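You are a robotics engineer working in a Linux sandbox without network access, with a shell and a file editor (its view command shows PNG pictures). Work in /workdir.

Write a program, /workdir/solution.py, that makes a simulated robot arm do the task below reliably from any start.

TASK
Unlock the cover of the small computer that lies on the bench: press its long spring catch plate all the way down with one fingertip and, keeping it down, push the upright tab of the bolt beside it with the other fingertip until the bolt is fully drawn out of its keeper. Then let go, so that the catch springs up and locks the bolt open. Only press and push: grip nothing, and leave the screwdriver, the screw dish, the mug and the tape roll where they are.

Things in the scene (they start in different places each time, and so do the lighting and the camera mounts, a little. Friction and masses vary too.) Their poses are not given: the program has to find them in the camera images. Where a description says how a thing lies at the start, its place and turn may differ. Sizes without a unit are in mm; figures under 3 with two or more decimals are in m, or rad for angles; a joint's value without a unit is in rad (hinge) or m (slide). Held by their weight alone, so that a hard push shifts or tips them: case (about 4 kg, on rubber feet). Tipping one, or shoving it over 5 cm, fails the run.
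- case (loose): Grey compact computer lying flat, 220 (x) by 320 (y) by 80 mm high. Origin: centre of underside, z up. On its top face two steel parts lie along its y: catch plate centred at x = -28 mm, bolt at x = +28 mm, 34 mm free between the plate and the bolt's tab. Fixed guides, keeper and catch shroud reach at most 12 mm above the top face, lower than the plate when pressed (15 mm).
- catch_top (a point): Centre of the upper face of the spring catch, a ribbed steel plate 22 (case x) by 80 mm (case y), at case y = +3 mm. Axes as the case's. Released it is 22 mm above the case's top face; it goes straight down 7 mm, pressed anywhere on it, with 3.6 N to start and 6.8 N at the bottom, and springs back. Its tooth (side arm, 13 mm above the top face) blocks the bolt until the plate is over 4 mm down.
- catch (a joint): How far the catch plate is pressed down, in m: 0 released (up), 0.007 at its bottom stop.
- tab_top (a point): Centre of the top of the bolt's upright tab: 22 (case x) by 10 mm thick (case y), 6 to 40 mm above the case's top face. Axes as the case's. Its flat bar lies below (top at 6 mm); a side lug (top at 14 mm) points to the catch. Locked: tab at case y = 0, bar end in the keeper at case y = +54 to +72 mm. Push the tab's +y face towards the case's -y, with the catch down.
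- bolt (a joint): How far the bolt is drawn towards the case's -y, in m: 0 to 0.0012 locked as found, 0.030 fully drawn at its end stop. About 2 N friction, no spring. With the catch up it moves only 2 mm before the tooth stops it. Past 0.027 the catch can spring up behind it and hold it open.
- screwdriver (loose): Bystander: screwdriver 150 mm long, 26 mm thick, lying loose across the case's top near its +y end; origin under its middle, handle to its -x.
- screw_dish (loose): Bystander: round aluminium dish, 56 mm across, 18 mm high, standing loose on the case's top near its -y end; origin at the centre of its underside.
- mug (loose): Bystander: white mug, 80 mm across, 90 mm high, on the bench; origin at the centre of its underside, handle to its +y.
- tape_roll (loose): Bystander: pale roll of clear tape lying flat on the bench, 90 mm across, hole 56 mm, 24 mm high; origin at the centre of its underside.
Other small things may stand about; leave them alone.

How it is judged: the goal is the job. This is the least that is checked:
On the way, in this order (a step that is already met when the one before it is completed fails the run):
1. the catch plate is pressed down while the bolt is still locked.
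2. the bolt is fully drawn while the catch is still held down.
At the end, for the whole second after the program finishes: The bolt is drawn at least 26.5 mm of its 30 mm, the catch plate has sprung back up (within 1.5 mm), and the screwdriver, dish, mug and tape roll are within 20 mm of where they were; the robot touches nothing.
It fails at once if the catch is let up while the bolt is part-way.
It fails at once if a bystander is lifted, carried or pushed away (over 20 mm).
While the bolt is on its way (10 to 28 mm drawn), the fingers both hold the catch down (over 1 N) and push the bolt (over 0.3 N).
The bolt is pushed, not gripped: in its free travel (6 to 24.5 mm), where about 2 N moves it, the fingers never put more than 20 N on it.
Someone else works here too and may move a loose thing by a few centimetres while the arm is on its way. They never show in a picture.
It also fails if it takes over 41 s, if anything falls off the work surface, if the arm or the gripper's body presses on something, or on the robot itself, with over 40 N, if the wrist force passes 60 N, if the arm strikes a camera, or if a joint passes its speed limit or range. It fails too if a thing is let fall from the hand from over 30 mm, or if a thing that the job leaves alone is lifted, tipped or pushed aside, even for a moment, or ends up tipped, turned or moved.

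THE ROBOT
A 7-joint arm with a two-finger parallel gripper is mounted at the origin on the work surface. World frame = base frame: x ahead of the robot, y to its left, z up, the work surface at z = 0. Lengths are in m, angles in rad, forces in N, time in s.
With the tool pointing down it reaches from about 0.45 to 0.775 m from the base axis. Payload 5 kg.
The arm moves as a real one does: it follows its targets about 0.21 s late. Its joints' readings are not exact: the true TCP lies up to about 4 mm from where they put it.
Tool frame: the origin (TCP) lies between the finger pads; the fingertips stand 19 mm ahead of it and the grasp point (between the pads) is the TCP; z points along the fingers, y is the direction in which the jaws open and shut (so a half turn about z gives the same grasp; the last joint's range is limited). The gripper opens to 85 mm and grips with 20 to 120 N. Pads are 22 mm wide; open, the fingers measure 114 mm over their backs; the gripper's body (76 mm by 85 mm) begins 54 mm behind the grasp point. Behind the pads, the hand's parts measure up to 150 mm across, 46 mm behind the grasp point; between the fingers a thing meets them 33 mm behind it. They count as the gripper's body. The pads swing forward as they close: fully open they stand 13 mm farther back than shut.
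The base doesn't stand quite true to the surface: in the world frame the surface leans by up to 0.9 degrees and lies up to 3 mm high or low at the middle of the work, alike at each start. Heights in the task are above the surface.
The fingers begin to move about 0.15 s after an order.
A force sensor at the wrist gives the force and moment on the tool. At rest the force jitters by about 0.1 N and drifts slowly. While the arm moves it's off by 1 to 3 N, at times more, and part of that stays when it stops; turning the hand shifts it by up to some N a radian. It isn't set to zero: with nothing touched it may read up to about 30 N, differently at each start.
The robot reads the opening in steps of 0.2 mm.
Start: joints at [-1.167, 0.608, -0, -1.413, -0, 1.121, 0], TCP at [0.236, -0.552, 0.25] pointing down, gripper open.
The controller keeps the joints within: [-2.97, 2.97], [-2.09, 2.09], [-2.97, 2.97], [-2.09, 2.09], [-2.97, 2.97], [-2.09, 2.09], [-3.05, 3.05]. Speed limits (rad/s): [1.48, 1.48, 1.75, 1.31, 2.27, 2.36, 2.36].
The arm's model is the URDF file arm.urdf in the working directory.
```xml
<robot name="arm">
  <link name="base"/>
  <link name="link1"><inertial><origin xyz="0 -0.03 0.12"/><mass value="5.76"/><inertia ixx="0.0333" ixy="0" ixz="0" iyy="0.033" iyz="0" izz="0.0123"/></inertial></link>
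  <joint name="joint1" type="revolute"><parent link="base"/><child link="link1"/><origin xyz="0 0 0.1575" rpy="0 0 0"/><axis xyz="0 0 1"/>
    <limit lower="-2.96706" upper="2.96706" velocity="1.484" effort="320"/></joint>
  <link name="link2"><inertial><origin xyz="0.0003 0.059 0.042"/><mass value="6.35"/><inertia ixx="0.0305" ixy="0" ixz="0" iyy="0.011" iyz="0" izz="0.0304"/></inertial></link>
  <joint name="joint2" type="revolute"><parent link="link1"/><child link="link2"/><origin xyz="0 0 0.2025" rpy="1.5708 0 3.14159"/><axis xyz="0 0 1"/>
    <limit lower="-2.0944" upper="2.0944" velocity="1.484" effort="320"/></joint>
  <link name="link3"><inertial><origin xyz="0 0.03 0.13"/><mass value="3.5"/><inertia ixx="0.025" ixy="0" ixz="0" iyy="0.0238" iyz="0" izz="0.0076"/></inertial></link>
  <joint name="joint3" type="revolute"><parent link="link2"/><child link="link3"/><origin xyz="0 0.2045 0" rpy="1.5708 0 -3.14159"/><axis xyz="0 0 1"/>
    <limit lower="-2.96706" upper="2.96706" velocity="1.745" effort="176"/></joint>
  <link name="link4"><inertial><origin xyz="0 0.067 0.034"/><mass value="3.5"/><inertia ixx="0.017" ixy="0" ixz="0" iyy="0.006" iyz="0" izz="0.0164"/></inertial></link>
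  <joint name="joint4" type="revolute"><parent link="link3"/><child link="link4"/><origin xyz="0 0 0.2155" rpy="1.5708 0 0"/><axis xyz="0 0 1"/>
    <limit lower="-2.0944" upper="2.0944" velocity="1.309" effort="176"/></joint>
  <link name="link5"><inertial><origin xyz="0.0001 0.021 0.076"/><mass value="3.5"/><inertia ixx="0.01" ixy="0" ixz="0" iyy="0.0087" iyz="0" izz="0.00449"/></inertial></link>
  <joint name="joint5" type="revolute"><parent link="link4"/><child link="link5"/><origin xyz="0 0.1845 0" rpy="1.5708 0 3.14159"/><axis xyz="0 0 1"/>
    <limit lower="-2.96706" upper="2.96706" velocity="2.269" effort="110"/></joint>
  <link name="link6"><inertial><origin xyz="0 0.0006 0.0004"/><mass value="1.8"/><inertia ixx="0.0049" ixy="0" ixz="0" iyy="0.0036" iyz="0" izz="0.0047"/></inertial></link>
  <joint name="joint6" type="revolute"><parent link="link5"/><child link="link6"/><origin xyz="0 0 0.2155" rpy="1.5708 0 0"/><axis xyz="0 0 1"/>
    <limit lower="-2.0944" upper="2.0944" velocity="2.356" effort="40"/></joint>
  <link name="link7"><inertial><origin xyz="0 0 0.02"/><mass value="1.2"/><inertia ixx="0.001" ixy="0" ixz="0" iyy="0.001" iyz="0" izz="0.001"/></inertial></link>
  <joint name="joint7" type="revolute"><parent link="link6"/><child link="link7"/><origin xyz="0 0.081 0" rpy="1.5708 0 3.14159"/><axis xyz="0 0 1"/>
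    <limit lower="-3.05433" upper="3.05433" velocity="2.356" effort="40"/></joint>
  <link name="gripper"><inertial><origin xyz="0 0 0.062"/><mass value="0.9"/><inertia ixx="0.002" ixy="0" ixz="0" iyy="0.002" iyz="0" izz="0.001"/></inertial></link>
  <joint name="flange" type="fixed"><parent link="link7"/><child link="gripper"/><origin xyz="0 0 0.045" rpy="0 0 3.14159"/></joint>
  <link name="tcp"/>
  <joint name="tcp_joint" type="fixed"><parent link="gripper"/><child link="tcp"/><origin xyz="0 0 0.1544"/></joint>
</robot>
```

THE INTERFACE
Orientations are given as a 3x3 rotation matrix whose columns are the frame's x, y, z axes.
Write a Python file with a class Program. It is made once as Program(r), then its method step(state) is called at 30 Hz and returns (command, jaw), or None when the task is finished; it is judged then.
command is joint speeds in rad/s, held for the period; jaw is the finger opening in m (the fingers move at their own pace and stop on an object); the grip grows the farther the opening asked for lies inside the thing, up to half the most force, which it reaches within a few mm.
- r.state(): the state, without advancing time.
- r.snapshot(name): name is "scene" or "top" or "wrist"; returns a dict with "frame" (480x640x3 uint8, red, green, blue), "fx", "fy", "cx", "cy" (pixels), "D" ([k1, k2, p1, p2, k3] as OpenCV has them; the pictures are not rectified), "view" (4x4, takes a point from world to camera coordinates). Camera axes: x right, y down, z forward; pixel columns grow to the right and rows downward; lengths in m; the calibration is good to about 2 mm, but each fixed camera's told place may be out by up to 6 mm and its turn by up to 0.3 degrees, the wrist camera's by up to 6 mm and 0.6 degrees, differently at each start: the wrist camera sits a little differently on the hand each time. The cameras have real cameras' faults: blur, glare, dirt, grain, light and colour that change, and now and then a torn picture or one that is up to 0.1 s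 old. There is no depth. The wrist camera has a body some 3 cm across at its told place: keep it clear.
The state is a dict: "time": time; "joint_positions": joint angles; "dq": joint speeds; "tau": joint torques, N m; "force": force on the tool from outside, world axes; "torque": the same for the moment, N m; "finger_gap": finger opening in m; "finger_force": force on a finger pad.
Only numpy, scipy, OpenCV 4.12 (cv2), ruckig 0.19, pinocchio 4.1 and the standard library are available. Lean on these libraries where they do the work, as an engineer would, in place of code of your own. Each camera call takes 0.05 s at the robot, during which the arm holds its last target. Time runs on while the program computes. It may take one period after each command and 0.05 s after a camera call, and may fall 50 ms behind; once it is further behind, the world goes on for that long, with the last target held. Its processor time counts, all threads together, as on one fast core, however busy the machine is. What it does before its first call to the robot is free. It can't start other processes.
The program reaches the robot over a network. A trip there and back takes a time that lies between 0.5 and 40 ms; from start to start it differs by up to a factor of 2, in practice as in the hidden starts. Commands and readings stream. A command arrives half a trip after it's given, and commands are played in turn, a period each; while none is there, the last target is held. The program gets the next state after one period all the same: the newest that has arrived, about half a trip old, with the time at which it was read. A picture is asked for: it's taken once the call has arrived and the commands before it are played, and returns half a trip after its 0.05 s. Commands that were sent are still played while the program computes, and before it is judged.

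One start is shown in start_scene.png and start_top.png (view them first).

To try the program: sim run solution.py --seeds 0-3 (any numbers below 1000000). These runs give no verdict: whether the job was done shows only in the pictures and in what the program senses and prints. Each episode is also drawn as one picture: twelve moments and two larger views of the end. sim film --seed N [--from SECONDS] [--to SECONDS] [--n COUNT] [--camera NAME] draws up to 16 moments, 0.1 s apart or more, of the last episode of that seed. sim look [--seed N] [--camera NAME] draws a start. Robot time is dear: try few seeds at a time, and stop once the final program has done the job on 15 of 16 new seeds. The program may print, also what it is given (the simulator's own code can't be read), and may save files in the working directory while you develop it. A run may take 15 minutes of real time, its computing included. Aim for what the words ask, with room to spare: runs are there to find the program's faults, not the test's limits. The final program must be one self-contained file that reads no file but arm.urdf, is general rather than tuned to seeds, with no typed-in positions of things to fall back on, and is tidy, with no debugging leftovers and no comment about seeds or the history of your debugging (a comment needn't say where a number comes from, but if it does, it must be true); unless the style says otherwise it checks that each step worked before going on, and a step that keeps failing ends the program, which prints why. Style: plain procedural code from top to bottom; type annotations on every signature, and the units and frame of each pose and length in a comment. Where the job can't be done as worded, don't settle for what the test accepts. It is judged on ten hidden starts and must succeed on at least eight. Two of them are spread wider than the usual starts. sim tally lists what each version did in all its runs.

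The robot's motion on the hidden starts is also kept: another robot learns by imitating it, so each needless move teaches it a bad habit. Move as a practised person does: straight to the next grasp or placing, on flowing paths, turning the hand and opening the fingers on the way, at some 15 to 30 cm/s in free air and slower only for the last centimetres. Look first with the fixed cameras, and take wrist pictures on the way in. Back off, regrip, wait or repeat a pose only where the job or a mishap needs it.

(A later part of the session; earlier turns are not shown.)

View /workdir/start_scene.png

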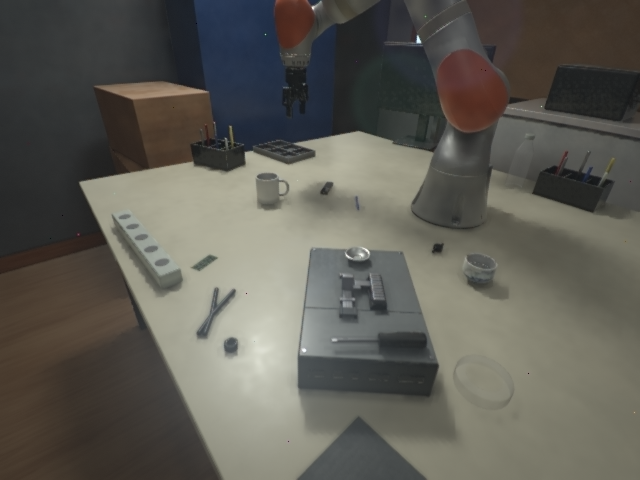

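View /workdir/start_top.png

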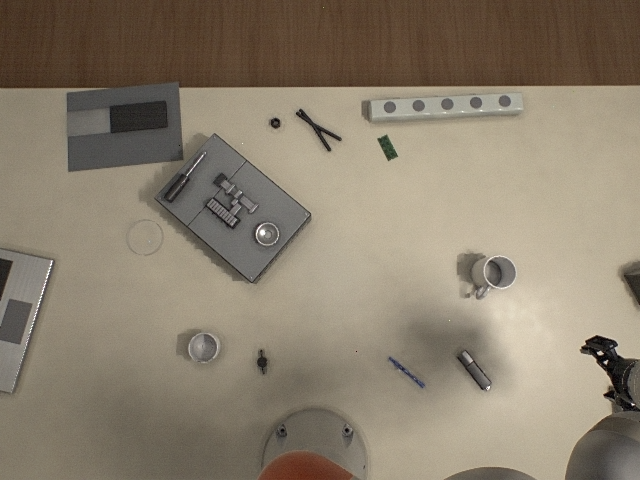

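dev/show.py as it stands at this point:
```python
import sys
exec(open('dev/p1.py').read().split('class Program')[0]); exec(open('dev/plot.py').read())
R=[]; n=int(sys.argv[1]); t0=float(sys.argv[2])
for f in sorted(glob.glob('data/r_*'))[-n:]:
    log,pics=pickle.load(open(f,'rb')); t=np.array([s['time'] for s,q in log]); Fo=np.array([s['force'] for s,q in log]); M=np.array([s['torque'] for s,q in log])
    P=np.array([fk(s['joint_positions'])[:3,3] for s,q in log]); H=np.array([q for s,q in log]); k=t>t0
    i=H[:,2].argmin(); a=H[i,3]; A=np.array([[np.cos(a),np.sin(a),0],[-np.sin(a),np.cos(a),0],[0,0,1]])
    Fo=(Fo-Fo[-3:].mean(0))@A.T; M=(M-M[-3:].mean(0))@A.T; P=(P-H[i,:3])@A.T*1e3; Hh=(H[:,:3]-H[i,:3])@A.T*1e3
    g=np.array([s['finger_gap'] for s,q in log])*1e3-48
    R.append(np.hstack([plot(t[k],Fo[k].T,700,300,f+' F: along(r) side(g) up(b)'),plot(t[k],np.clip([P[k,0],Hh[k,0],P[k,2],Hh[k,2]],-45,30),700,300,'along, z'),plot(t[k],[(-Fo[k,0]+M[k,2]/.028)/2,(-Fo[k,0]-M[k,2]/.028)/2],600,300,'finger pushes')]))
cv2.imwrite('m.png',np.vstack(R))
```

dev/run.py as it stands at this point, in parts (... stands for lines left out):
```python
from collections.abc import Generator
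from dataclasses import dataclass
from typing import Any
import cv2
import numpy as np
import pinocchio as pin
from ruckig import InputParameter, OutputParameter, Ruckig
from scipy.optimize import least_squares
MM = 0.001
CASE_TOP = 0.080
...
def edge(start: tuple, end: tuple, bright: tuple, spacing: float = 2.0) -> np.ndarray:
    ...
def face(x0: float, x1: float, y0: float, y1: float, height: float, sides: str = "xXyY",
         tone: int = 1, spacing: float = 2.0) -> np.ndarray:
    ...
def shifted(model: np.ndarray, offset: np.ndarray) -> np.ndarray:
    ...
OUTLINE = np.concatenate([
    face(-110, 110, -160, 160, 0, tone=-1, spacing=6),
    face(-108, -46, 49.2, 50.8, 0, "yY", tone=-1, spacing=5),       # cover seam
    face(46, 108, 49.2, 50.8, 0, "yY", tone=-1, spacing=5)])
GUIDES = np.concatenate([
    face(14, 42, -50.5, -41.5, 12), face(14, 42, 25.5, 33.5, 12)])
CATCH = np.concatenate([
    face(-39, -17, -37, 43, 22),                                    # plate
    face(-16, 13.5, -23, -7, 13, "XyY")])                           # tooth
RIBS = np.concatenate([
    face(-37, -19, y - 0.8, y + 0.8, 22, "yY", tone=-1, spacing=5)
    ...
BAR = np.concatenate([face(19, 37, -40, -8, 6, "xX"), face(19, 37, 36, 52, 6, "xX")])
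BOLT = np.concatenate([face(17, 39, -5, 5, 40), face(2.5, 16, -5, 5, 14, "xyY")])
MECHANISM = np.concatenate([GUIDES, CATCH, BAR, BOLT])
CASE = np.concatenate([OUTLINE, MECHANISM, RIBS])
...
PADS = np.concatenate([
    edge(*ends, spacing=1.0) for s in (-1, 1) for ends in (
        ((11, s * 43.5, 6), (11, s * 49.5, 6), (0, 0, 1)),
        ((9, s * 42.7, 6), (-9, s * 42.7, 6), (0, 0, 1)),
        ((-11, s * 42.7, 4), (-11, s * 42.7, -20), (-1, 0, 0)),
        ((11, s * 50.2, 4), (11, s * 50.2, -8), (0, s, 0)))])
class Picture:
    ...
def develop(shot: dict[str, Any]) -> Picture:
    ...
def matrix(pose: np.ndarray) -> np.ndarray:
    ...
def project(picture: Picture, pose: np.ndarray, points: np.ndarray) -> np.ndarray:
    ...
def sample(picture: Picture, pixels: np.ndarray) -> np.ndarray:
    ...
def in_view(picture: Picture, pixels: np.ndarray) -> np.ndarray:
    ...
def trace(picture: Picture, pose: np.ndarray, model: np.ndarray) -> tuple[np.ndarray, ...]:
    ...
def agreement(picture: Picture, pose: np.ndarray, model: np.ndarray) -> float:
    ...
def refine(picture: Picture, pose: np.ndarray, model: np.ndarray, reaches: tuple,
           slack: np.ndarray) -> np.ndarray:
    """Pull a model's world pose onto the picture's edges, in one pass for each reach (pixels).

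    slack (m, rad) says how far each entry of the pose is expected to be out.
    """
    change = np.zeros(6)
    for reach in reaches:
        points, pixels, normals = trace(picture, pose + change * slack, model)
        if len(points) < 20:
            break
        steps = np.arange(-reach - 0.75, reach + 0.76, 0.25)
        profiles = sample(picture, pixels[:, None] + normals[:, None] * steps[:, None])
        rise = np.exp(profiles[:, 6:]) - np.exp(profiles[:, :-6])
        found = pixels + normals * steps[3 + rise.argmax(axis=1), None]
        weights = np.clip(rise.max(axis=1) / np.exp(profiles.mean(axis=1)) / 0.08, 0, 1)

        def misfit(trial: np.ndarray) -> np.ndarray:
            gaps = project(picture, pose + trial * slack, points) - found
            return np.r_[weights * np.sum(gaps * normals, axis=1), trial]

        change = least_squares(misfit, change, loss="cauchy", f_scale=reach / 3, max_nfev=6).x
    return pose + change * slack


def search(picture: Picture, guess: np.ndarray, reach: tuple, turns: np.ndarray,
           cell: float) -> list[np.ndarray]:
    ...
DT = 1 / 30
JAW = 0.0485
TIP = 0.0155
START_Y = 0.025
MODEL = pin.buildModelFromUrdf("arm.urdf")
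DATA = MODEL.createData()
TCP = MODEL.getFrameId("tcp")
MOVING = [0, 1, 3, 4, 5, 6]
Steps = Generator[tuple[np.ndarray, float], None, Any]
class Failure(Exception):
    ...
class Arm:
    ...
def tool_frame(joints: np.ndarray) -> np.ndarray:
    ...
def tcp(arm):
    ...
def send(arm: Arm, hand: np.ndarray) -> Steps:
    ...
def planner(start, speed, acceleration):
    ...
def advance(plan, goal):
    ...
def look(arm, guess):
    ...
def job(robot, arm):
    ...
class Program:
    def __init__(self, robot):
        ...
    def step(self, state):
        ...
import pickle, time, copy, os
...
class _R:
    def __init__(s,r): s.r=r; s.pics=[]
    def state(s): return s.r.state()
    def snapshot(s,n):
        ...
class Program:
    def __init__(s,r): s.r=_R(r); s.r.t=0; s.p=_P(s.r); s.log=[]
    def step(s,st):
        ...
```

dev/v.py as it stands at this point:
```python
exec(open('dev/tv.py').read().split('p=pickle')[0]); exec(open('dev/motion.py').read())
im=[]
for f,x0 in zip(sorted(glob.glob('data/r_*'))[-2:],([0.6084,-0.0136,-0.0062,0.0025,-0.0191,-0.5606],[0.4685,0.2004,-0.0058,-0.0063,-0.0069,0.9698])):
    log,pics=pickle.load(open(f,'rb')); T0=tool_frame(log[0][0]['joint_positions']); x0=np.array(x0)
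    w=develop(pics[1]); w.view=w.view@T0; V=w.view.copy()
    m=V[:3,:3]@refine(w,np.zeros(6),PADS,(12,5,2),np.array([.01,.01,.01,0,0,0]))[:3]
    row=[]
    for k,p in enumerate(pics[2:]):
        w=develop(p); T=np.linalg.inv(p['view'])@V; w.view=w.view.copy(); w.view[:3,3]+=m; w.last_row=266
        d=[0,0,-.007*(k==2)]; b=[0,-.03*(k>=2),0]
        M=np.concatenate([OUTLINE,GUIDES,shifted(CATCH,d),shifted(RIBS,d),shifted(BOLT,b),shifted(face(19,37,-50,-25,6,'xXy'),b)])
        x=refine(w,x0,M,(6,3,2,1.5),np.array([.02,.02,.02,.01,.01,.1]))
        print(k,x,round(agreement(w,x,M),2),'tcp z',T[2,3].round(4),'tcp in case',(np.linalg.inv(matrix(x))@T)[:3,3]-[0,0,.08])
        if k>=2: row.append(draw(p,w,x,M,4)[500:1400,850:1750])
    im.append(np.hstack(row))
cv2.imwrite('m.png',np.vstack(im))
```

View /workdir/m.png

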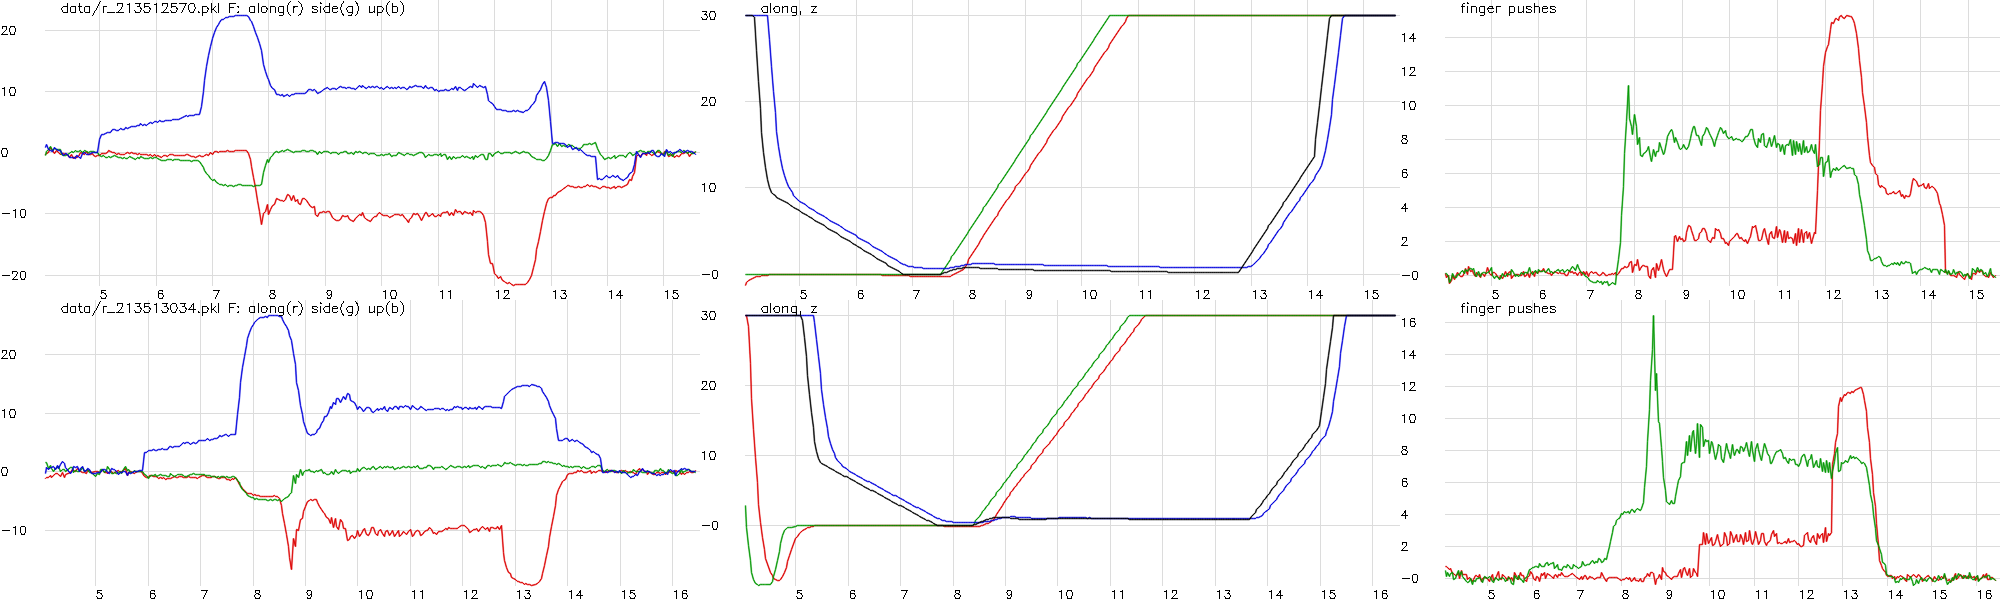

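```bash
cd /workdir; cat > solution.py <<'E'
"""Unlock the computer's cover: hold the catch down with one fingertip, push the bolt with the other.

The hand points down with its jaws across the mechanism, opened so that one fingertip is over
the catch plate and the other behind the bolt's tab. It presses, slides to the bolt's end stop
and lifts off.

Units are m, rad, N and s unless a comment says otherwise. A pose is (x, y, z, roll, pitch,
yaw) in the world frame; a hand pose is the TCP's (x, y, z, yaw), tool pointing down.
"""
from collections import deque
from collections.abc import Generator
from dataclasses import dataclass, field
from typing import Any

import cv2
import numpy as np
import pinocchio as pin
from ruckig import InputParameter, OutputParameter, Ruckig
from scipy.optimize import least_squares

MM = 0.001              # m
DT = 1 / 30             # s, control period
LAG = 0.22              # s, from a target to the reading that shows it reached
TRIES = 3               # of a step, before giving up

# The case; m, case frame.
CASE_TOP = 0.080        # z of the top face
HALF_SPAN = 0.028       # x of the bolt, and -x of the catch plate
CATCH_STROKE = 0.007    # along -z
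BOLT_STROKE = 0.030     # along -y

# Where the TCP goes; m, case frame.
START_Y = 0.024         # the pad comes down 8 mm behind the tab
TAB_Y = 0.016           # the pad meets the locked tab
TOUCH_Z = 0.124         # the fingertip meets the released plate
HOVER_Z = 0.152         # the fingertips pass 10 mm above the tab
CLEAR_Z = 0.190         # the hand stands clear and the wrist camera sees the bolt

JAW = 0.0485            # m, finger opening that centres the tips on the plate and the tab
TOUCH_FORCE = 2.0       # N, the plate's spring has been met
BOTTOM_FORCE = 9.5      # N, more than the spring gives: the plate is on its stop
HOLD_FORCE = 10.5       # N, on the plate while sliding
STOP_FORCE = 6.0        # N, on the tab at the bolt's end stop
JAM_FORCE = 12.0        # N, the most to put on the tab anywhere else

MODEL = pin.buildModelFromUrdf("arm.urdf")
DATA = MODEL.createData()
TCP = MODEL.getFrameId("tcp")
MOVING = [0, 1, 3, 4, 5, 6]     # the third joint rests, which keeps the elbow up

Command = tuple[np.ndarray, float]      # joint speeds in rad/s, finger opening in m
Steps = Generator[Command, None, Any]   # yields one command a period


class Failure(Exception):
    """The job cannot go on; the message says why."""


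class Miss(Exception):
    """An attempt went wrong with the bolt still locked, so it can be made again."""


# ---------------------------------------------------------------- edge models
# An edge model is an (n, 3, 3) array. Each row holds a point on an edge (m, in the frame of
# the thing modelled), the direction along the edge and the direction to its brighter side.


def edge(start: tuple, end: tuple, bright: tuple, spacing: float) -> np.ndarray:
    """Model of a straight edge; ends and point spacing in mm, in the thing's frame."""
    along = np.subtract(end, start)
    length = np.linalg.norm(along)
    count = max(2, round(length / spacing))
    points = start + np.outer((np.arange(count) + 0.5) / count, along)
    return np.stack(np.broadcast_arrays(points * MM, along / length, np.array(bright)), axis=1)


def face(x0: float, x1: float, y0: float, y1: float, height: float, sides: str = "xXyY",
         tone: int = 1, spacing: float = 2.0) -> np.ndarray:
    """Model of a level rectangle; mm, case frame, but height is above the top face.

    sides picks the edges (x: at x0, X: at x1, and so on); tone is 1 if bright, -1 if dark.
    """
    z = CASE_TOP / MM + height
    edges = {"x": ((x0, y0, z), (x0, y1, z), (tone, 0, 0)),
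             "X": ((x1, y0, z), (x1, y1, z), (-tone, 0, 0)),
             "y": ((x0, y0, z), (x1, y0, z), (0, tone, 0)),
             "Y": ((x0, y1, z), (x1, y1, z), (0, -tone, 0))}
    return np.concatenate([edge(*edges[side], spacing) for side in sides])


def bolt_model(drawn: float) -> np.ndarray:
    """Model of the bolt when drawn this far (m, along the case's -y)."""
    y = -drawn / MM
    return np.concatenate([
        face(17, 39, y - 5, y + 5, 40),                                 # tab
        face(2.5, 16, y - 5, y + 5, 14, "xyY"),                         # lug
        face(19, 37, y - 40, y - 8, 6, "xX"),                           # bar
        face(19, 37, y + 36, y + 52, 6, "xX")])


GUIDES_AND_CATCH = np.concatenate([
    face(14, 42, -50.5, -41.5, 12),                                     # far guide
    face(14, 42, 25.5, 33.5, 12),                                       # guide by the keeper
    face(-39, -17, -37, 43, 22),                                        # plate
    face(-16, 13.5, -23, -7, 13, "XyY")])                               # tooth
OUTLINE_AND_LINES = np.concatenate([
    face(-110, 110, -160, 160, 0, tone=-1, spacing=6),                  # top face
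    face(-108, -46, 49.2, 50.8, 0, "yY", tone=-1, spacing=5),           # cover's seam
    face(46, 108, 49.2, 50.8, 0, "yY", tone=-1, spacing=5),
    *(face(-37, -19, y - 0.8, y + 0.8, 22, "yY", tone=-1, spacing=5)    # plate's ribs
      for y in 3 + 8.25 * np.arange(-4, 5))])
MECHANISM = np.concatenate([GUIDES_AND_CATCH, bolt_model(0)])
BODY = np.concatenate([GUIDES_AND_CATCH, OUTLINE_AND_LINES])            # all but the bolt
CASE = np.concatenate([BODY, bolt_model(0)])
# The outlines of the fully open pads as the wrist camera sees them; mm, tool frame.
PADS = np.concatenate([
    edge(*line, spacing=1.0) for side in (-1, 1) for line in (
        ((11, side * 43.5, 6), (11, side * 49.5, 6), (0, 0, 1)),
        ((9, side * 42.7, 6), (-9, side * 42.7, 6), (0, 0, 1)),
        ((-11, side * 42.7, 4), (-11, side * 42.7, -20), (-1, 0, 0)),
        ((11, side * 50.2, 4), (11, side * 50.2, -8), (0, side, 0)))])
FINGER_REACH = np.array([0.014, 0, 0.019])      # m, tool frame: the hand hides nothing past this


# ---------------------------------------------------------------- vision


@dataclass
class Picture:
    shade: np.ndarray       # log brightness, lens distortion removed
    lens: np.ndarray        # 3x3 camera matrix, pixels
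    view: np.ndarray        # 4x4, world to camera frame, m
    last_row: float         # pixels; the rows below this one are not used


def develop(shot: dict[str, Any]) -> Picture:
    """Prepare a snapshot for edge matching."""
    lens = np.array([[shot["fx"], 0, shot["cx"]], [0, shot["fy"], shot["cy"]], [0, 0, 1]])
    grey = cv2.cvtColor(shot["frame"], cv2.COLOR_RGB2GRAY)
    if np.any(shot["D"]):
        grey = cv2.undistort(grey, lens, np.asarray(shot["D"]))
    shade = np.log(cv2.GaussianBlur(grey.astype(np.float32), (0, 0), 0.7) + 8)
    return Picture(shade, lens, np.array(shot["view"]), len(grey) - 4)


def matrix(pose: np.ndarray) -> np.ndarray:
    """The 4x4 form of a world pose (m, rad)."""
    return pin.SE3(pin.rpy.rpyToMatrix(pose[3:]), pose[:3]).homogeneous


def project(picture: Picture, pose: np.ndarray, points: np.ndarray) -> np.ndarray:
    """Pixels of points (m) given in the frame that has this world pose (m, rad)."""
    camera = picture.lens @ (picture.view @ matrix(pose))[:3]
    rays = points @ camera[:, :3].T + camera[:, 3]
    return rays[..., :2] / rays[..., 2:]


def sample(picture: Picture, pixels: np.ndarray) -> np.ndarray:
    """The shade at an (n, m, 2) array of pixels."""
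    return cv2.remap(picture.shade, pixels.astype(np.float32), None, cv2.INTER_LINEAR,
                     borderMode=cv2.BORDER_REPLICATE)


def in_view(picture: Picture, pixels: np.ndarray) -> np.ndarray:
    """Which pixels lie in the usable part of the picture."""
    return np.all((pixels > 4) & (pixels < (picture.shade.shape[1] - 4, picture.last_row)), axis=-1)


def trace(picture: Picture, pose: np.ndarray, model: np.ndarray) -> tuple[np.ndarray, ...]:
    """Visible points (m, model frame) of a model at a world pose, their pixels and normals."""
    model = model[in_view(picture, project(picture, pose, model[:, 0]))]
    points = model[:, 0]
    pixels = project(picture, pose, points)
    along = project(picture, pose, points + MM * model[:, 1]) - pixels
    bright = project(picture, pose, points + MM * model[:, 2]) - pixels
    normals = along[:, ::-1] * (1, -1) / np.linalg.norm(along, axis=1, keepdims=True)
    return points, pixels, normals * np.sign(np.sum(normals * bright, axis=1, keepdims=True))


def agreement(picture: Picture, pose: np.ndarray, model: np.ndarray) -> float:
    """How well the picture follows a model at a world pose: about 0 by chance, 1 at best."""
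    _, pixels, normals = trace(picture, pose, model)
    if len(pixels) < len(model) / 5:
        return 0.0
    around = sample(picture, pixels[:, None] + [(1, 0), (0, 1), (-1, 0), (0, -1)])
    slope = (around[:, :2] - around[:, 2:]) / 2
    return float(np.mean(np.sum(slope * normals, axis=1) / (np.linalg.norm(slope, axis=1) + 0.02)))


def refine(picture: Picture, pose: np.ndarray, model: np.ndarray, reaches: tuple,
           slack: tuple) -> np.ndarray:
    """Pull a model's world pose onto the picture's edges, in one pass for each reach (pixels).

    slack (m, rad) says how far each entry of the pose may be out; 0 holds an entry fixed.
    """
    change = np.zeros(6)        # in units of slack
    for reach in reaches:
        points, pixels, normals = trace(picture, pose + change * slack, model)
        if len(points) < 20:
            break
        steps = np.arange(-reach - 0.75, reach + 0.76, 0.25)    # pixels along each normal
        light = np.exp(sample(picture, pixels[:, None] + normals[:, None] * steps[:, None]))
        rise = light[:, 6:] - light[:, :-6]
        found = pixels + normals * steps[3 + rise.argmax(axis=1), None]
        weights = np.clip(rise.max(axis=1) / light.mean(axis=1) / 0.08, 0, 1)

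        def misfit(trial: np.ndarray) -> np.ndarray:
            gaps = project(picture, pose + trial * slack, points) - found
            return np.r_[weights * np.sum(gaps * normals, axis=1), trial]

        change = least_squares(misfit, change, loss="cauchy", f_scale=reach / 3, max_nfev=6).x
    return pose + change * slack


def search(picture: Picture, guess: np.ndarray, reach: tuple, turns: np.ndarray,
           cell: float) -> list[np.ndarray]:
    """World poses of the case that match its mechanism, one for each turn (rad), best first.

    Covers reach (m, world x and y) to either side of the guessed pose, in steps of cell (m).
    """
    plane = np.r_[guess[:3], 0, 0, 0]       # world pose of the search grid's frame
    level = CASE_TOP + 0.015                # m, the grid's z in that frame
    rim = round(0.075 / cell)               # cells, half the template's size
    xs, ys = (np.arange(-n, n + 1) * cell for n in np.round(np.divide(reach, cell)) + rim)
    pixels = project(picture, plane, np.dstack(np.broadcast_arrays(xs, ys[:, None], level)))
    rectified = cv2.GaussianBlur(sample(picture, pixels), (0, 0), 0.6)
    slope = np.dstack(np.gradient(rectified)[::-1]) * in_view(picture, pixels)[..., None]
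    slope /= np.linalg.norm(slope, axis=2, keepdims=True) + 0.03
    eye = np.linalg.inv(picture.view @ matrix(plane))[:3, 3]    # m, grid frame
    matches = []
    for yaw in guess[5] + turns:
        points, _, normals = (MECHANISM @ pin.rpy.rpyToMatrix(0, 0, yaw).T).transpose(1, 0, 2)
        points = eye + (points - eye) * (level - eye[2]) / (points[:, 2:] - eye[2])
        col, row = np.clip(np.round(points[:, :2] / cell).astype(int) + rim, 0, 2 * rim).T
        template = np.zeros((2 * rim + 1, 2 * rim + 1, 2), np.float32)
        np.add.at(template, (row, col), normals[:, :2])
        _, score, _, (col, row) = cv2.minMaxLoc(cv2.matchTemplate(slope, template, cv2.TM_CCORR))
        matches.append((score, plane + (xs[col + rim], ys[row + rim], 0, 0, 0, yaw)))
    return [pose for _, pose in sorted(matches, key=lambda match: -match[0])]


# ---------------------------------------------------------------- the arm


@dataclass
class Arm:
    robot: Any
    state: dict[str, Any]       # the newest readings
    joints: np.ndarray          # rad, the controller's joint targets
    hand: np.ndarray            # m and rad, world frame: the hand pose of those targets
    velocity: np.ndarray        # m/s and rad/s, world frame: how that pose is changing
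    mount_fix: np.ndarray       # m, wrist camera frame: to add to the told view's translation
    last_row: float             # pixels, where the hand begins in the wrist pictures
    # N and N m, world axes: the latest wrist readings taken with nothing touched.
    idle_loads: deque = field(default_factory=lambda: deque(maxlen=15))


def tool_frame(joints: np.ndarray) -> np.ndarray:
    """4x4 tool frame in the world (m) at these joint angles (rad)."""
    pin.framesForwardKinematics(MODEL, DATA, np.asarray(joints))
    return DATA.oMf[TCP].homogeneous


def tcp(arm: Arm) -> np.ndarray:
    """Where the joint readings put the TCP; m, world frame."""
    return tool_frame(arm.state["joint_positions"])[:3, 3]


def note_idle_load(arm: Arm) -> None:
    """Take the present wrist reading as a sample of the sensor's zero."""
    arm.idle_loads.append(np.r_[arm.state["force"], arm.state["torque"]])


def load(arm: Arm) -> np.ndarray:
    """Force (N) and moment (N m) of the contacts on the hand; world axes."""
    return np.r_[arm.state["force"], arm.state["torque"]] - np.median(arm.idle_loads, axis=0)


def send(arm: Arm, hand: np.ndarray) -> Steps:
    """Move the target to a nearby hand pose (m, rad, world frame) in one period."""
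    turn = pin.rpy.rpyToMatrix(np.pi, 0, hand[3])
    joints = arm.joints.copy()
    for _ in range(2):
        frame = tool_frame(joints)
        error = np.r_[hand[:3] - frame[:3, 3], pin.log3(turn @ frame[:3, :3].T)]
        jacobian = pin.computeFrameJacobian(MODEL, DATA, joints, TCP, pin.LOCAL_WORLD_ALIGNED)
        joints[MOVING] += np.linalg.solve(jacobian[:, MOVING], error)
    if np.any(np.abs(joints) > MODEL.upperPositionLimit - 0.008):
        raise Failure("the mechanism is out of the arm's reach")
    speeds = (joints - arm.joints) / DT
    speeds /= max(1.0, np.max(np.abs(speeds) / (0.85 * MODEL.velocityLimit)))
    arm.joints = arm.joints + speeds * DT
    arm.velocity, arm.hand = (hand - arm.hand) / DT, hand
    yield speeds, JAW


def planner(start: list, speed: list, acceleration: list) -> InputParameter:
    """A jerk-limited motion, at rest at start, within these limits (m or rad, and s)."""
    plan = InputParameter(len(start))
    plan.current_position = start
    plan.max_velocity, plan.max_acceleration = speed, acceleration
    plan.max_jerk = [8 * limit for limit in acceleration]
    return plan


def advance(plan: InputParameter, goal: list) -> list[float]:
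    """The planned motion's position one period further towards goal (the plan's units)."""
    plan.target_position = goal
    output = OutputParameter(len(goal))
    Ruckig(len(goal), DT).update(plan, output)
    output.pass_to_input(plan)
    return plan.current_position


def on_case(case: np.ndarray, y: float, z: float) -> np.ndarray:
    """World position (m) of the case-frame point (0, y, z) (m); case is its world pose."""
    return (matrix(case) @ (0, y, z, 1))[:3]


def case_y_axis(case: np.ndarray) -> np.ndarray:
    """The level world direction of the y axis of a case at this world pose."""
    return np.array([-np.sin(case[5]), np.cos(case[5]), 0])


def aim(case: np.ndarray, yaw: float, limit: float) -> list[float]:
    """Radius (m), bearing and yaw (rad) about the base axis that put the hand over the catch.

    Of the two ways round for the hand, takes the one nearer to yaw (rad, world frame), unless
    that turns the last joint past limit (rad). case is the case's world pose.
    """
    x, y, _ = on_case(case, START_Y, TOUCH_Z)
    bearing = np.arctan2(y, x)
    across = case[5] - np.pi / 2
    across += np.pi * round((yaw - across) / np.pi)
    last_joint = (bearing - across + np.pi) % (2 * np.pi) - np.pi
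    if abs(last_joint) > limit:
        last_joint -= np.copysign(np.pi, last_joint)
    return [np.hypot(x, y), bearing, bearing - last_joint]


# ---------------------------------------------------------------- the job, step by step


def calibrate_wrist_camera(arm: Arm) -> None:
    """Correct the wrist camera's told place by where the open pads show in its picture."""
    for _ in range(TRIES):
        picture = develop(arm.robot.snapshot("wrist"))
        picture.view = picture.view @ tool_frame(arm.joints)    # the tool frame is the world here
        pads = refine(picture, np.zeros(6), PADS, (12, 5, 2), (0.01, 0.01, 0.01, 0, 0, 0))
        if agreement(picture, pads, PADS) > 0.5 and np.linalg.norm(pads) < 0.012:
            arm.mount_fix = picture.view[:3, :3] @ pads[:3]
            arm.last_row = project(picture, pads, FINGER_REACH)[1]
            return
    raise Failure("the wrist camera does not show the finger pads")


def find_case(arm: Arm) -> np.ndarray:
    """The case's world pose, to about 1 cm, from the top camera."""
    middle = np.array([0.56, 0, 0, 0, 0, 0])    # m, world frame: of the area searched
    reach = (0.26, 0.45)                        # m, world x and y: that area's half size
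    for _ in range(TRIES):
        picture = develop(arm.robot.snapshot("top"))
        matches = search(picture, middle, reach, np.radians(np.arange(-180, 180, 6)), 3 * MM)
        poses = [refine(picture, match, CASE, (4, 2), (0.02, 0.02, 0, 0, 0, 0.1))
                 for match in matches[:6]]
        scores = [agreement(picture, pose, CASE) for pose in poses]
        if max(scores) > 0.4:
            return poses[np.argmax(scores)]
    raise Failure("the top camera does not show the case")


def wrist_picture(arm: Arm) -> Picture:
    """A wrist picture with its view corrected and the hand's rows left out."""
    picture = develop(arm.robot.snapshot("wrist"))
    picture.view[:3, 3] += arm.mount_fix
    picture.last_row = arm.last_row
    return picture


def fit_case(picture: Picture, guess: np.ndarray, model: np.ndarray) -> np.ndarray | None:
    """The case's world pose in a wrist picture, from a close guess; None if it does not fit."""
    pose = refine(picture, guess, model, (6, 3, 1.5), (0.02, 0.02, 0.02, 0.01, 0.01, 0.1))
    return pose if agreement(picture, pose, model) > 0.45 and abs(pose[2]) < 0.03 else None


def sight_case(arm: Arm, guess: np.ndarray) -> np.ndarray | None:
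    """The case's world pose from the wrist camera, even if it has been moved; None if unseen."""
    picture = wrist_picture(arm)
    matches = search(picture, guess, (0.08, 0.08), np.radians(np.arange(-24, 25, 4)), 2 * MM)
    for match in matches[:2]:
        if (pose := fit_case(picture, match, CASE)) is not None:
            return pose
    return None


def approach(arm: Arm, case: np.ndarray) -> Steps:
    """Swing over the catch and start down, until two wrist pictures agree on where it is.

    Takes the case's rough world pose and returns its exact one, with the hand still moving.
    """
    x, y, z, yaw = arm.hand
    swing = planner([np.hypot(x, y), np.arctan2(y, x), yaw], [0.15, 0.48, 1.3], [0.5, 1.0, 3.0])
    drop = planner([z], [0.12], [0.4])
    goal = aim(case, case[5] - np.pi / 2, 2.75)     # the camera sees most from the -y side
    heights = []        # m, world frame: the case's z in each sighting
    looks, next_look, confirmed = 0, 0.0, False
    while True:
        hover = on_case(case, START_Y, HOVER_Z)                     # m, world frame
        to_go = np.linalg.norm(hover[:2] - arm.hand[:2])            # m, level, for the target
        astray = np.linalg.norm(hover[:2] - tcp(arm)[:2])           # m, level, for the hand
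        lined_up = to_go < 2 * MM and astray < 6 * MM and abs(goal[2] - arm.hand[3]) < 0.02
        if confirmed and lined_up:
            return case
        due = lined_up and arm.hand[2] < hover[2] + 0.035 if looks else astray < 0.05
        if due and arm.state["time"] >= next_look:
            if looks == 3 * TRIES:
                raise Failure("the wrist camera gives no steady sight of the mechanism")
            looks, next_look = looks + 1, arm.state["time"] + 0.3
            if (seen := sight_case(arm, case)) is not None:
                confirmed = bool(heights) and np.linalg.norm(seen[:2] - case[:2]) < 4 * MM
                # A stale picture taken on the way down puts the case too low.
                heights.append(seen[2])
                case = np.r_[seen[:2], max(heights[-2:]), seen[3:]]
                goal = aim(case, goal[2], 2.93)
        if to_go < 0.10:
            z = hover[2]
        radius, bearing, yaw = advance(swing, goal)
        note_idle_load(arm)
        yield from send(arm, np.r_[radius * np.cos(bearing), radius * np.sin(bearing),
                                   advance(drop, [z]), yaw])


def press_catch(arm: Arm, case: np.ndarray) -> Steps:
    """Go down, ever slower, until the plate is on its bottom stop; case is its world pose."""
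    creep = 2 * MM                                  # m/s, at which the stop is met
    spot = on_case(case, START_Y, TOUCH_Z)          # m, world frame: where the plate should be met
    met = tcp(arm)[2]                               # m, world z: the last height without contact
    while (force := load(arm)[2]) < BOTTOM_FORCE:
        height = tcp(arm)[2]
        if height < spot[2] - CATCH_STROKE - 6 * MM:
            raise Miss("the fingertip did not find the catch plate")
        if force < TOUCH_FORCE:
            met = height
            if height > spot[2] + 4 * MM:
                note_idle_load(arm)
        top = max(met, spot[2]) if force >= TOUCH_FORCE and height < spot[2] + 6 * MM else spot[2]
        left = arm.hand[2] - (top - CATCH_STROKE + 0.5 * MM)        # m, to just above the stop
        speed = min(np.clip(4.5 * left, creep, 0.12), -arm.velocity[2] + 0.4 * DT)
        yield from send(arm, arm.hand + DT * np.r_[6 * (spot[:2] - arm.hand[:2]), -speed, 0])
    if abs(tcp(arm)[2] - (spot[2] - CATCH_STROKE)) > 6 * MM or met - tcp(arm)[2] < 4 * MM:
        raise Miss("the fingers met something other than the catch plate's spring")
    # The target leads the hand: take that lead back, or the force would go on rising.
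    yield from send(arm, arm.hand + (0, 0, 0.7 * creep * LAG, 0))


def draw_bolt(arm: Arm, case: np.ndarray) -> Steps:
    """Slide along the plate, keeping it down, until the bolt is at its end stop.

    case is the case's world pose.
    """
    axis = case_y_axis(case)
    end = on_case(case, TAB_Y - BOLT_STROKE, TOUCH_Z - CATCH_STROKE)    # m, world frame
    speed = 0.0         # m/s, along the case's -y
    pushes = deque([0.0] * 2, maxlen=2)
    while True:
        contact = load(arm)
        # The moment about the vertical tells the push on the tab from the drag on the plate.
        pushes.append((contact[:3] @ axis + contact[5] / HALF_SPAN) / 2)
        left = (tcp(arm) - end) @ axis              # m, of the hand's way to the end stop
        if min(pushes) > STOP_FORCE and left < 4 * MM:
            return
        if left < -8 * MM:
            raise Miss("the fingertip passed the bolt's tab without meeting the end stop")
        if min(pushes) > JAM_FORCE:
            if left > BOLT_STROKE - 5 * MM:
                raise Miss("the bolt is blocked in its locked place")
            yield from send(arm, arm.hand - np.r_[axis * ((arm.hand[:3] - tcp(arm)) @ axis), 0])
            raise Failure("the bolt is stuck part-way, so the catch is kept down")
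        slowing = np.clip(6 * ((arm.hand[:3] - end) @ axis), 7 * MM, 30 * MM)
        speed = min(speed + 0.12 * DT, slowing)
        rise = np.clip(0.12 * MM * (contact[2] - HOLD_FORCE), -MM, 2 * MM)      # m/s
        yield from send(arm, arm.hand + DT * np.r_[-speed * axis + (0, 0, rise), 0])


def lift_off(arm: Arm, case: np.ndarray) -> Steps:
    """Ease off the tab and rise clear of a case at this world pose.

    Returns how far up (m) the plate's spring followed the fingertip.
    """
    axis, start, bottom = case_y_axis(case), arm.hand, tcp(arm)[2]      # m, world frame
    rise = max(on_case(case, 0, CLEAR_Z)[2] - start[2], 0.02)           # m
    back, up = planner([0.0], [0.04], [0.4]), planner([0.0], [0.15], [0.25])
    followed, lifted = 0.0, 0.0     # m, above the bottom
    while lifted < rise - 0.1 * MM:
        above = tcp(arm)[2] - bottom
        if load(arm)[2] > TOUCH_FORCE and above < 2 * CATCH_STROKE:
            followed = above
        lifted = advance(up, [rise])[0]
        eased = advance(back, [6 * MM])[0]
        yield from send(arm, start + np.r_[eased * axis + (0, 0, lifted), 0])
    for _ in range(round(LAG / DT)):
        yield from send(arm, arm.hand)
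    return followed


def measure_bolt(arm: Arm, case: np.ndarray) -> float:
    """How far the wrist camera shows the bolt drawn (m); case is the case's world pose."""
    places = np.arange(-2, 34, 0.5) * MM
    for _ in range(TRIES):
        picture = wrist_picture(arm)
        if (pose := fit_case(picture, case, BODY)) is not None:
            scores = [agreement(picture, pose, bolt_model(drawn)) for drawn in places]
            if max(scores) > 0.3:
                return float(places[np.argmax(scores)])
    raise Failure("the wrist camera does not show whether the bolt stayed drawn")


def unlock(arm: Arm) -> Steps:
    """The whole job."""
    case = find_case(arm)       # m and rad, world frame
    calibrate_wrist_camera(arm)
    for _ in range(TRIES):
        case = yield from approach(arm, case)
        try:
            yield from press_catch(arm, case)
            yield from draw_bolt(arm, case)
            break
        except Miss as miss:
            print(f"Missed: {miss}.")
            yield from lift_off(arm, case)
    else:
        raise Failure(f"{TRIES} attempts at the catch and the bolt all missed")
    followed = yield from lift_off(arm, case)
    if followed < CATCH_STROKE / 2:
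        raise Failure("the catch was not felt to spring back up")
    drawn = measure_bolt(arm, case)
    if drawn < 0.027:
        raise Failure(f"the bolt is drawn only {drawn / MM:.1f} mm")
    print(f"Unlocked: the bolt is drawn {drawn / MM:.1f} mm and the catch is back up.")


class Program:
    """Plays the job one control period at a time."""

    def __init__(self, robot: Any) -> None:
        state = robot.state()
        joints = np.array(state["joint_positions"])
        frame = tool_frame(joints)
        hand = np.r_[frame[:3, 3], np.arctan2(frame[1, 0], frame[0, 0])]    # m, rad, world frame
        self.arm = Arm(robot, state, joints, hand, np.zeros(4), np.zeros(3), 0.0)
        self.steps = unlock(self.arm)

    def step(self, state: dict[str, Any]) -> Command | None:
        self.arm.state = state
        try:
            return next(self.steps, None)
        except Failure as failure:
            print(f"Stopped: {failure}.")
            return None
E
cat >> dev/logger.py <<'E'
_fit=fit_case
def fit_case(p,g,m):
    r=_fit(p,g,m); print('fit',None if r is None else (r.round(4),round(agreement(p,r,m),2)), 'cam z',np.linalg.inv(p.view)[2,3].round(3)); return r
_fc=find_case
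def find_case(a):
    r=_fc(a); print('top',r.round(4)); return r
def _wrap(f):
    def g(arm,case):
        r=yield from f(arm,case)
        print('%.2f'%arm.state['time'],f.__name__,'tcp in case',((np.linalg.inv(matrix(r if f.__name__=='approach' else case))@np.r_[tcp(arm),1])[:3]*1e3).round(1), r if f.__name__=='lift_off' else '', 'q4 q7',arm.joints[[3,6]].round(2)); return r
    return g
approach,press_catch,draw_bolt,lift_off=map(_wrap,(approach,press_catch,draw_bolt,lift_off))
E
cat solution.py dev/logger.py > dev/run.py; sim run dev/run.py --seeds 2-5; python3 dev/show.py 4 3
```

View /workdir/m.png

```text
seed 2: ran (10.46 s, 0.33 s of it while the program computed)
  peaks (forces smoothed over 0.04 s; joint_speed as a share of its limit): {'wrist_N': 22.44, 'joint_speed': 0.51}
  printed:
    top [ 0.4372 -0.1343  0.      0.      0.     -1.119 ]
    fit (array([ 0.4293, -0.1354, -0.0066,  0.0015, -0.006 , -1.1352]), 0.73) cam z 0.366
    fit (array([ 0.4288, -0.1357, -0.0079, -0.0003,  0.0005, -1.1305]), 0.67) cam z 0.327
    3.23 approach tcp in case [  0.7  26.6 192.7]  q4 q7 [-1.9   2.44]
    5.67 press_catch tcp in case [ -0.   24.1 115.8]  q4 q7 [-1.93  2.43]
    7.70 draw_bolt tcp in case [  0.4 -14.5 115.6]  q4 q7 [-2.01  2.37]
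    9.10 lift_off tcp in case [  0.  -11.1 189. ] 0.006351553284422912 q4 q7 [-1.97  2.38]
    fit (array([ 0.4291, -0.137 , -0.0069, -0.0115, -0.0068, -1.1275]), 0.68) cam z 0.306
    Unlocked: the bolt is drawn 31.0 mm and the catch is back up.
    data/r_213777984.pkl
seed 3: ran (11.01 s, 0.35 s of it while the program computed)
  peaks (forces smoothed over 0.04 s; joint_speed as a share of its limit): {'wrist_N': 22.13, 'joint_speed': 0.32}
  printed:
    top [ 0.558  -0.0864  0.      0.      0.     -0.2414]
    fit (array([ 0.5586, -0.0806, -0.0085, -0.0484, -0.021 , -0.2648]), 0.54) cam z 0.365
    fit (array([ 0.5565, -0.0844, -0.0075,  0.0055, -0.005 , -0.2478]), 0.8) cam z 0.312
    fit (array([ 0.5565, -0.0855, -0.0083, -0.005 , -0.0057, -0.2481]), 0.7) cam z 0.271
    4.12 approach tcp in case [ -0.   26.5 153.8]  q4 q7 [-1.61  1.71]
    6.12 press_catch tcp in case [ -0.   24.1 118. ]  q4 q7 [-1.62  1.71]
    8.25 draw_bolt tcp in case [  0.3 -15.4 117.5]  q4 q7 [-1.63  1.64]
    9.65 lift_off tcp in case [  0.4 -12.1 189.1] 0.004896711054361125 q4 q7 [-1.6   1.65]
    fit (array([ 0.5564, -0.0854, -0.0076, -0.016 , -0.0078, -0.2476]), 0.82) cam z 0.302
    Unlocked: the bolt is drawn 31.0 mm and the catch is back up.
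    data/r_213779473.pkl
seed 4: ran (11.4 s, 0.34 s of it while the program computed)
  peaks (forces smoothed over 0.04 s; joint_speed as a share of its limit): {'wrist_N': 20.8, 'joint_speed': 0.32}
  printed:
    top [ 0.6225  0.1054  0.      0.      0.     -0.4471]
    fit (array([ 0.6282,  0.1053, -0.0049,  0.0086, -0.0135, -0.4434]), 0.73) cam z 0.372
    fit (array([ 0.628 ,  0.1052, -0.0051,  0.0107, -0.0088, -0.4417]), 0.74) cam z 0.339
    4.22 approach tcp in case [  0.1  24.5 198.8]  q4 q7 [-1.29  2.21]
    6.55 press_catch tcp in case [ -0.1  24.1 117.1]  q4 q7 [-1.31  2.21]
    8.65 draw_bolt tcp in case [  0.1 -14.9 117.2]  q4 q7 [-1.4   2.16]
    10.05 lift_off tcp in case [  0.6 -10.8 189.2] 0.006248100746872848 q4 q7 [-1.36  2.16]
    fit (array([ 0.6282,  0.1041, -0.0043, -0.0074, -0.0187, -0.4378]), 0.72) cam z 0.312
    Unlocked: the bolt is drawn 31.5 mm and the catch is back up.
    data/r_213778311.pkl
seed 5: ran (11.06 s, 0.33 s of it while the program computed)
  peaks (forces smoothed over 0.04 s; joint_speed as a share of its limit): {'wrist_N': 23.67, 'joint_speed': 0.32}
  printed:
    top [ 0.4595  0.0619  0.      0.      0.     -0.3696]
    fit (array([ 0.4593,  0.0607, -0.0059,  0.0002, -0.0135, -0.3792]), 0.8) cam z 0.368
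    fit (array([ 0.4587,  0.0602, -0.0067,  0.0027, -0.0055, -0.3786]), 0.78) cam z 0.329
    4.08 approach tcp in case [  2.   25.  199.8]  q4 q7 [-1.88  2.13]
    6.28 press_catch tcp in case [ -0.1  24.1 116.7]  q4 q7 [-1.91  2.12]
    8.31 draw_bolt tcp in case [  0.4 -14.7 116.6]  q4 q7 [-1.97  2.05]
    9.71 lift_off tcp in case [  0.4 -10.9 189.1] 0.0064147073258497 q4 q7 [-1.93  2.06]
    fit (array([ 0.4585,  0.0591, -0.0074, -0.0209, -0.0043, -0.3757]), 0.81) cam z 0.309
    Unlocked: the bolt is drawn 31.5 mm and the catch is back up.
    data/r_213778614.pkl
seed 2 drawn, picture: /workdir/pics/film_12_2.png
seed 3 drawn, picture: /workdir/pics/film_12_3.png
seed 4 drawn, picture: /workdir/pics/film_12_4.png
seed 5 drawn, picture: /workdir/pics/film_12_5.png
4 run
```

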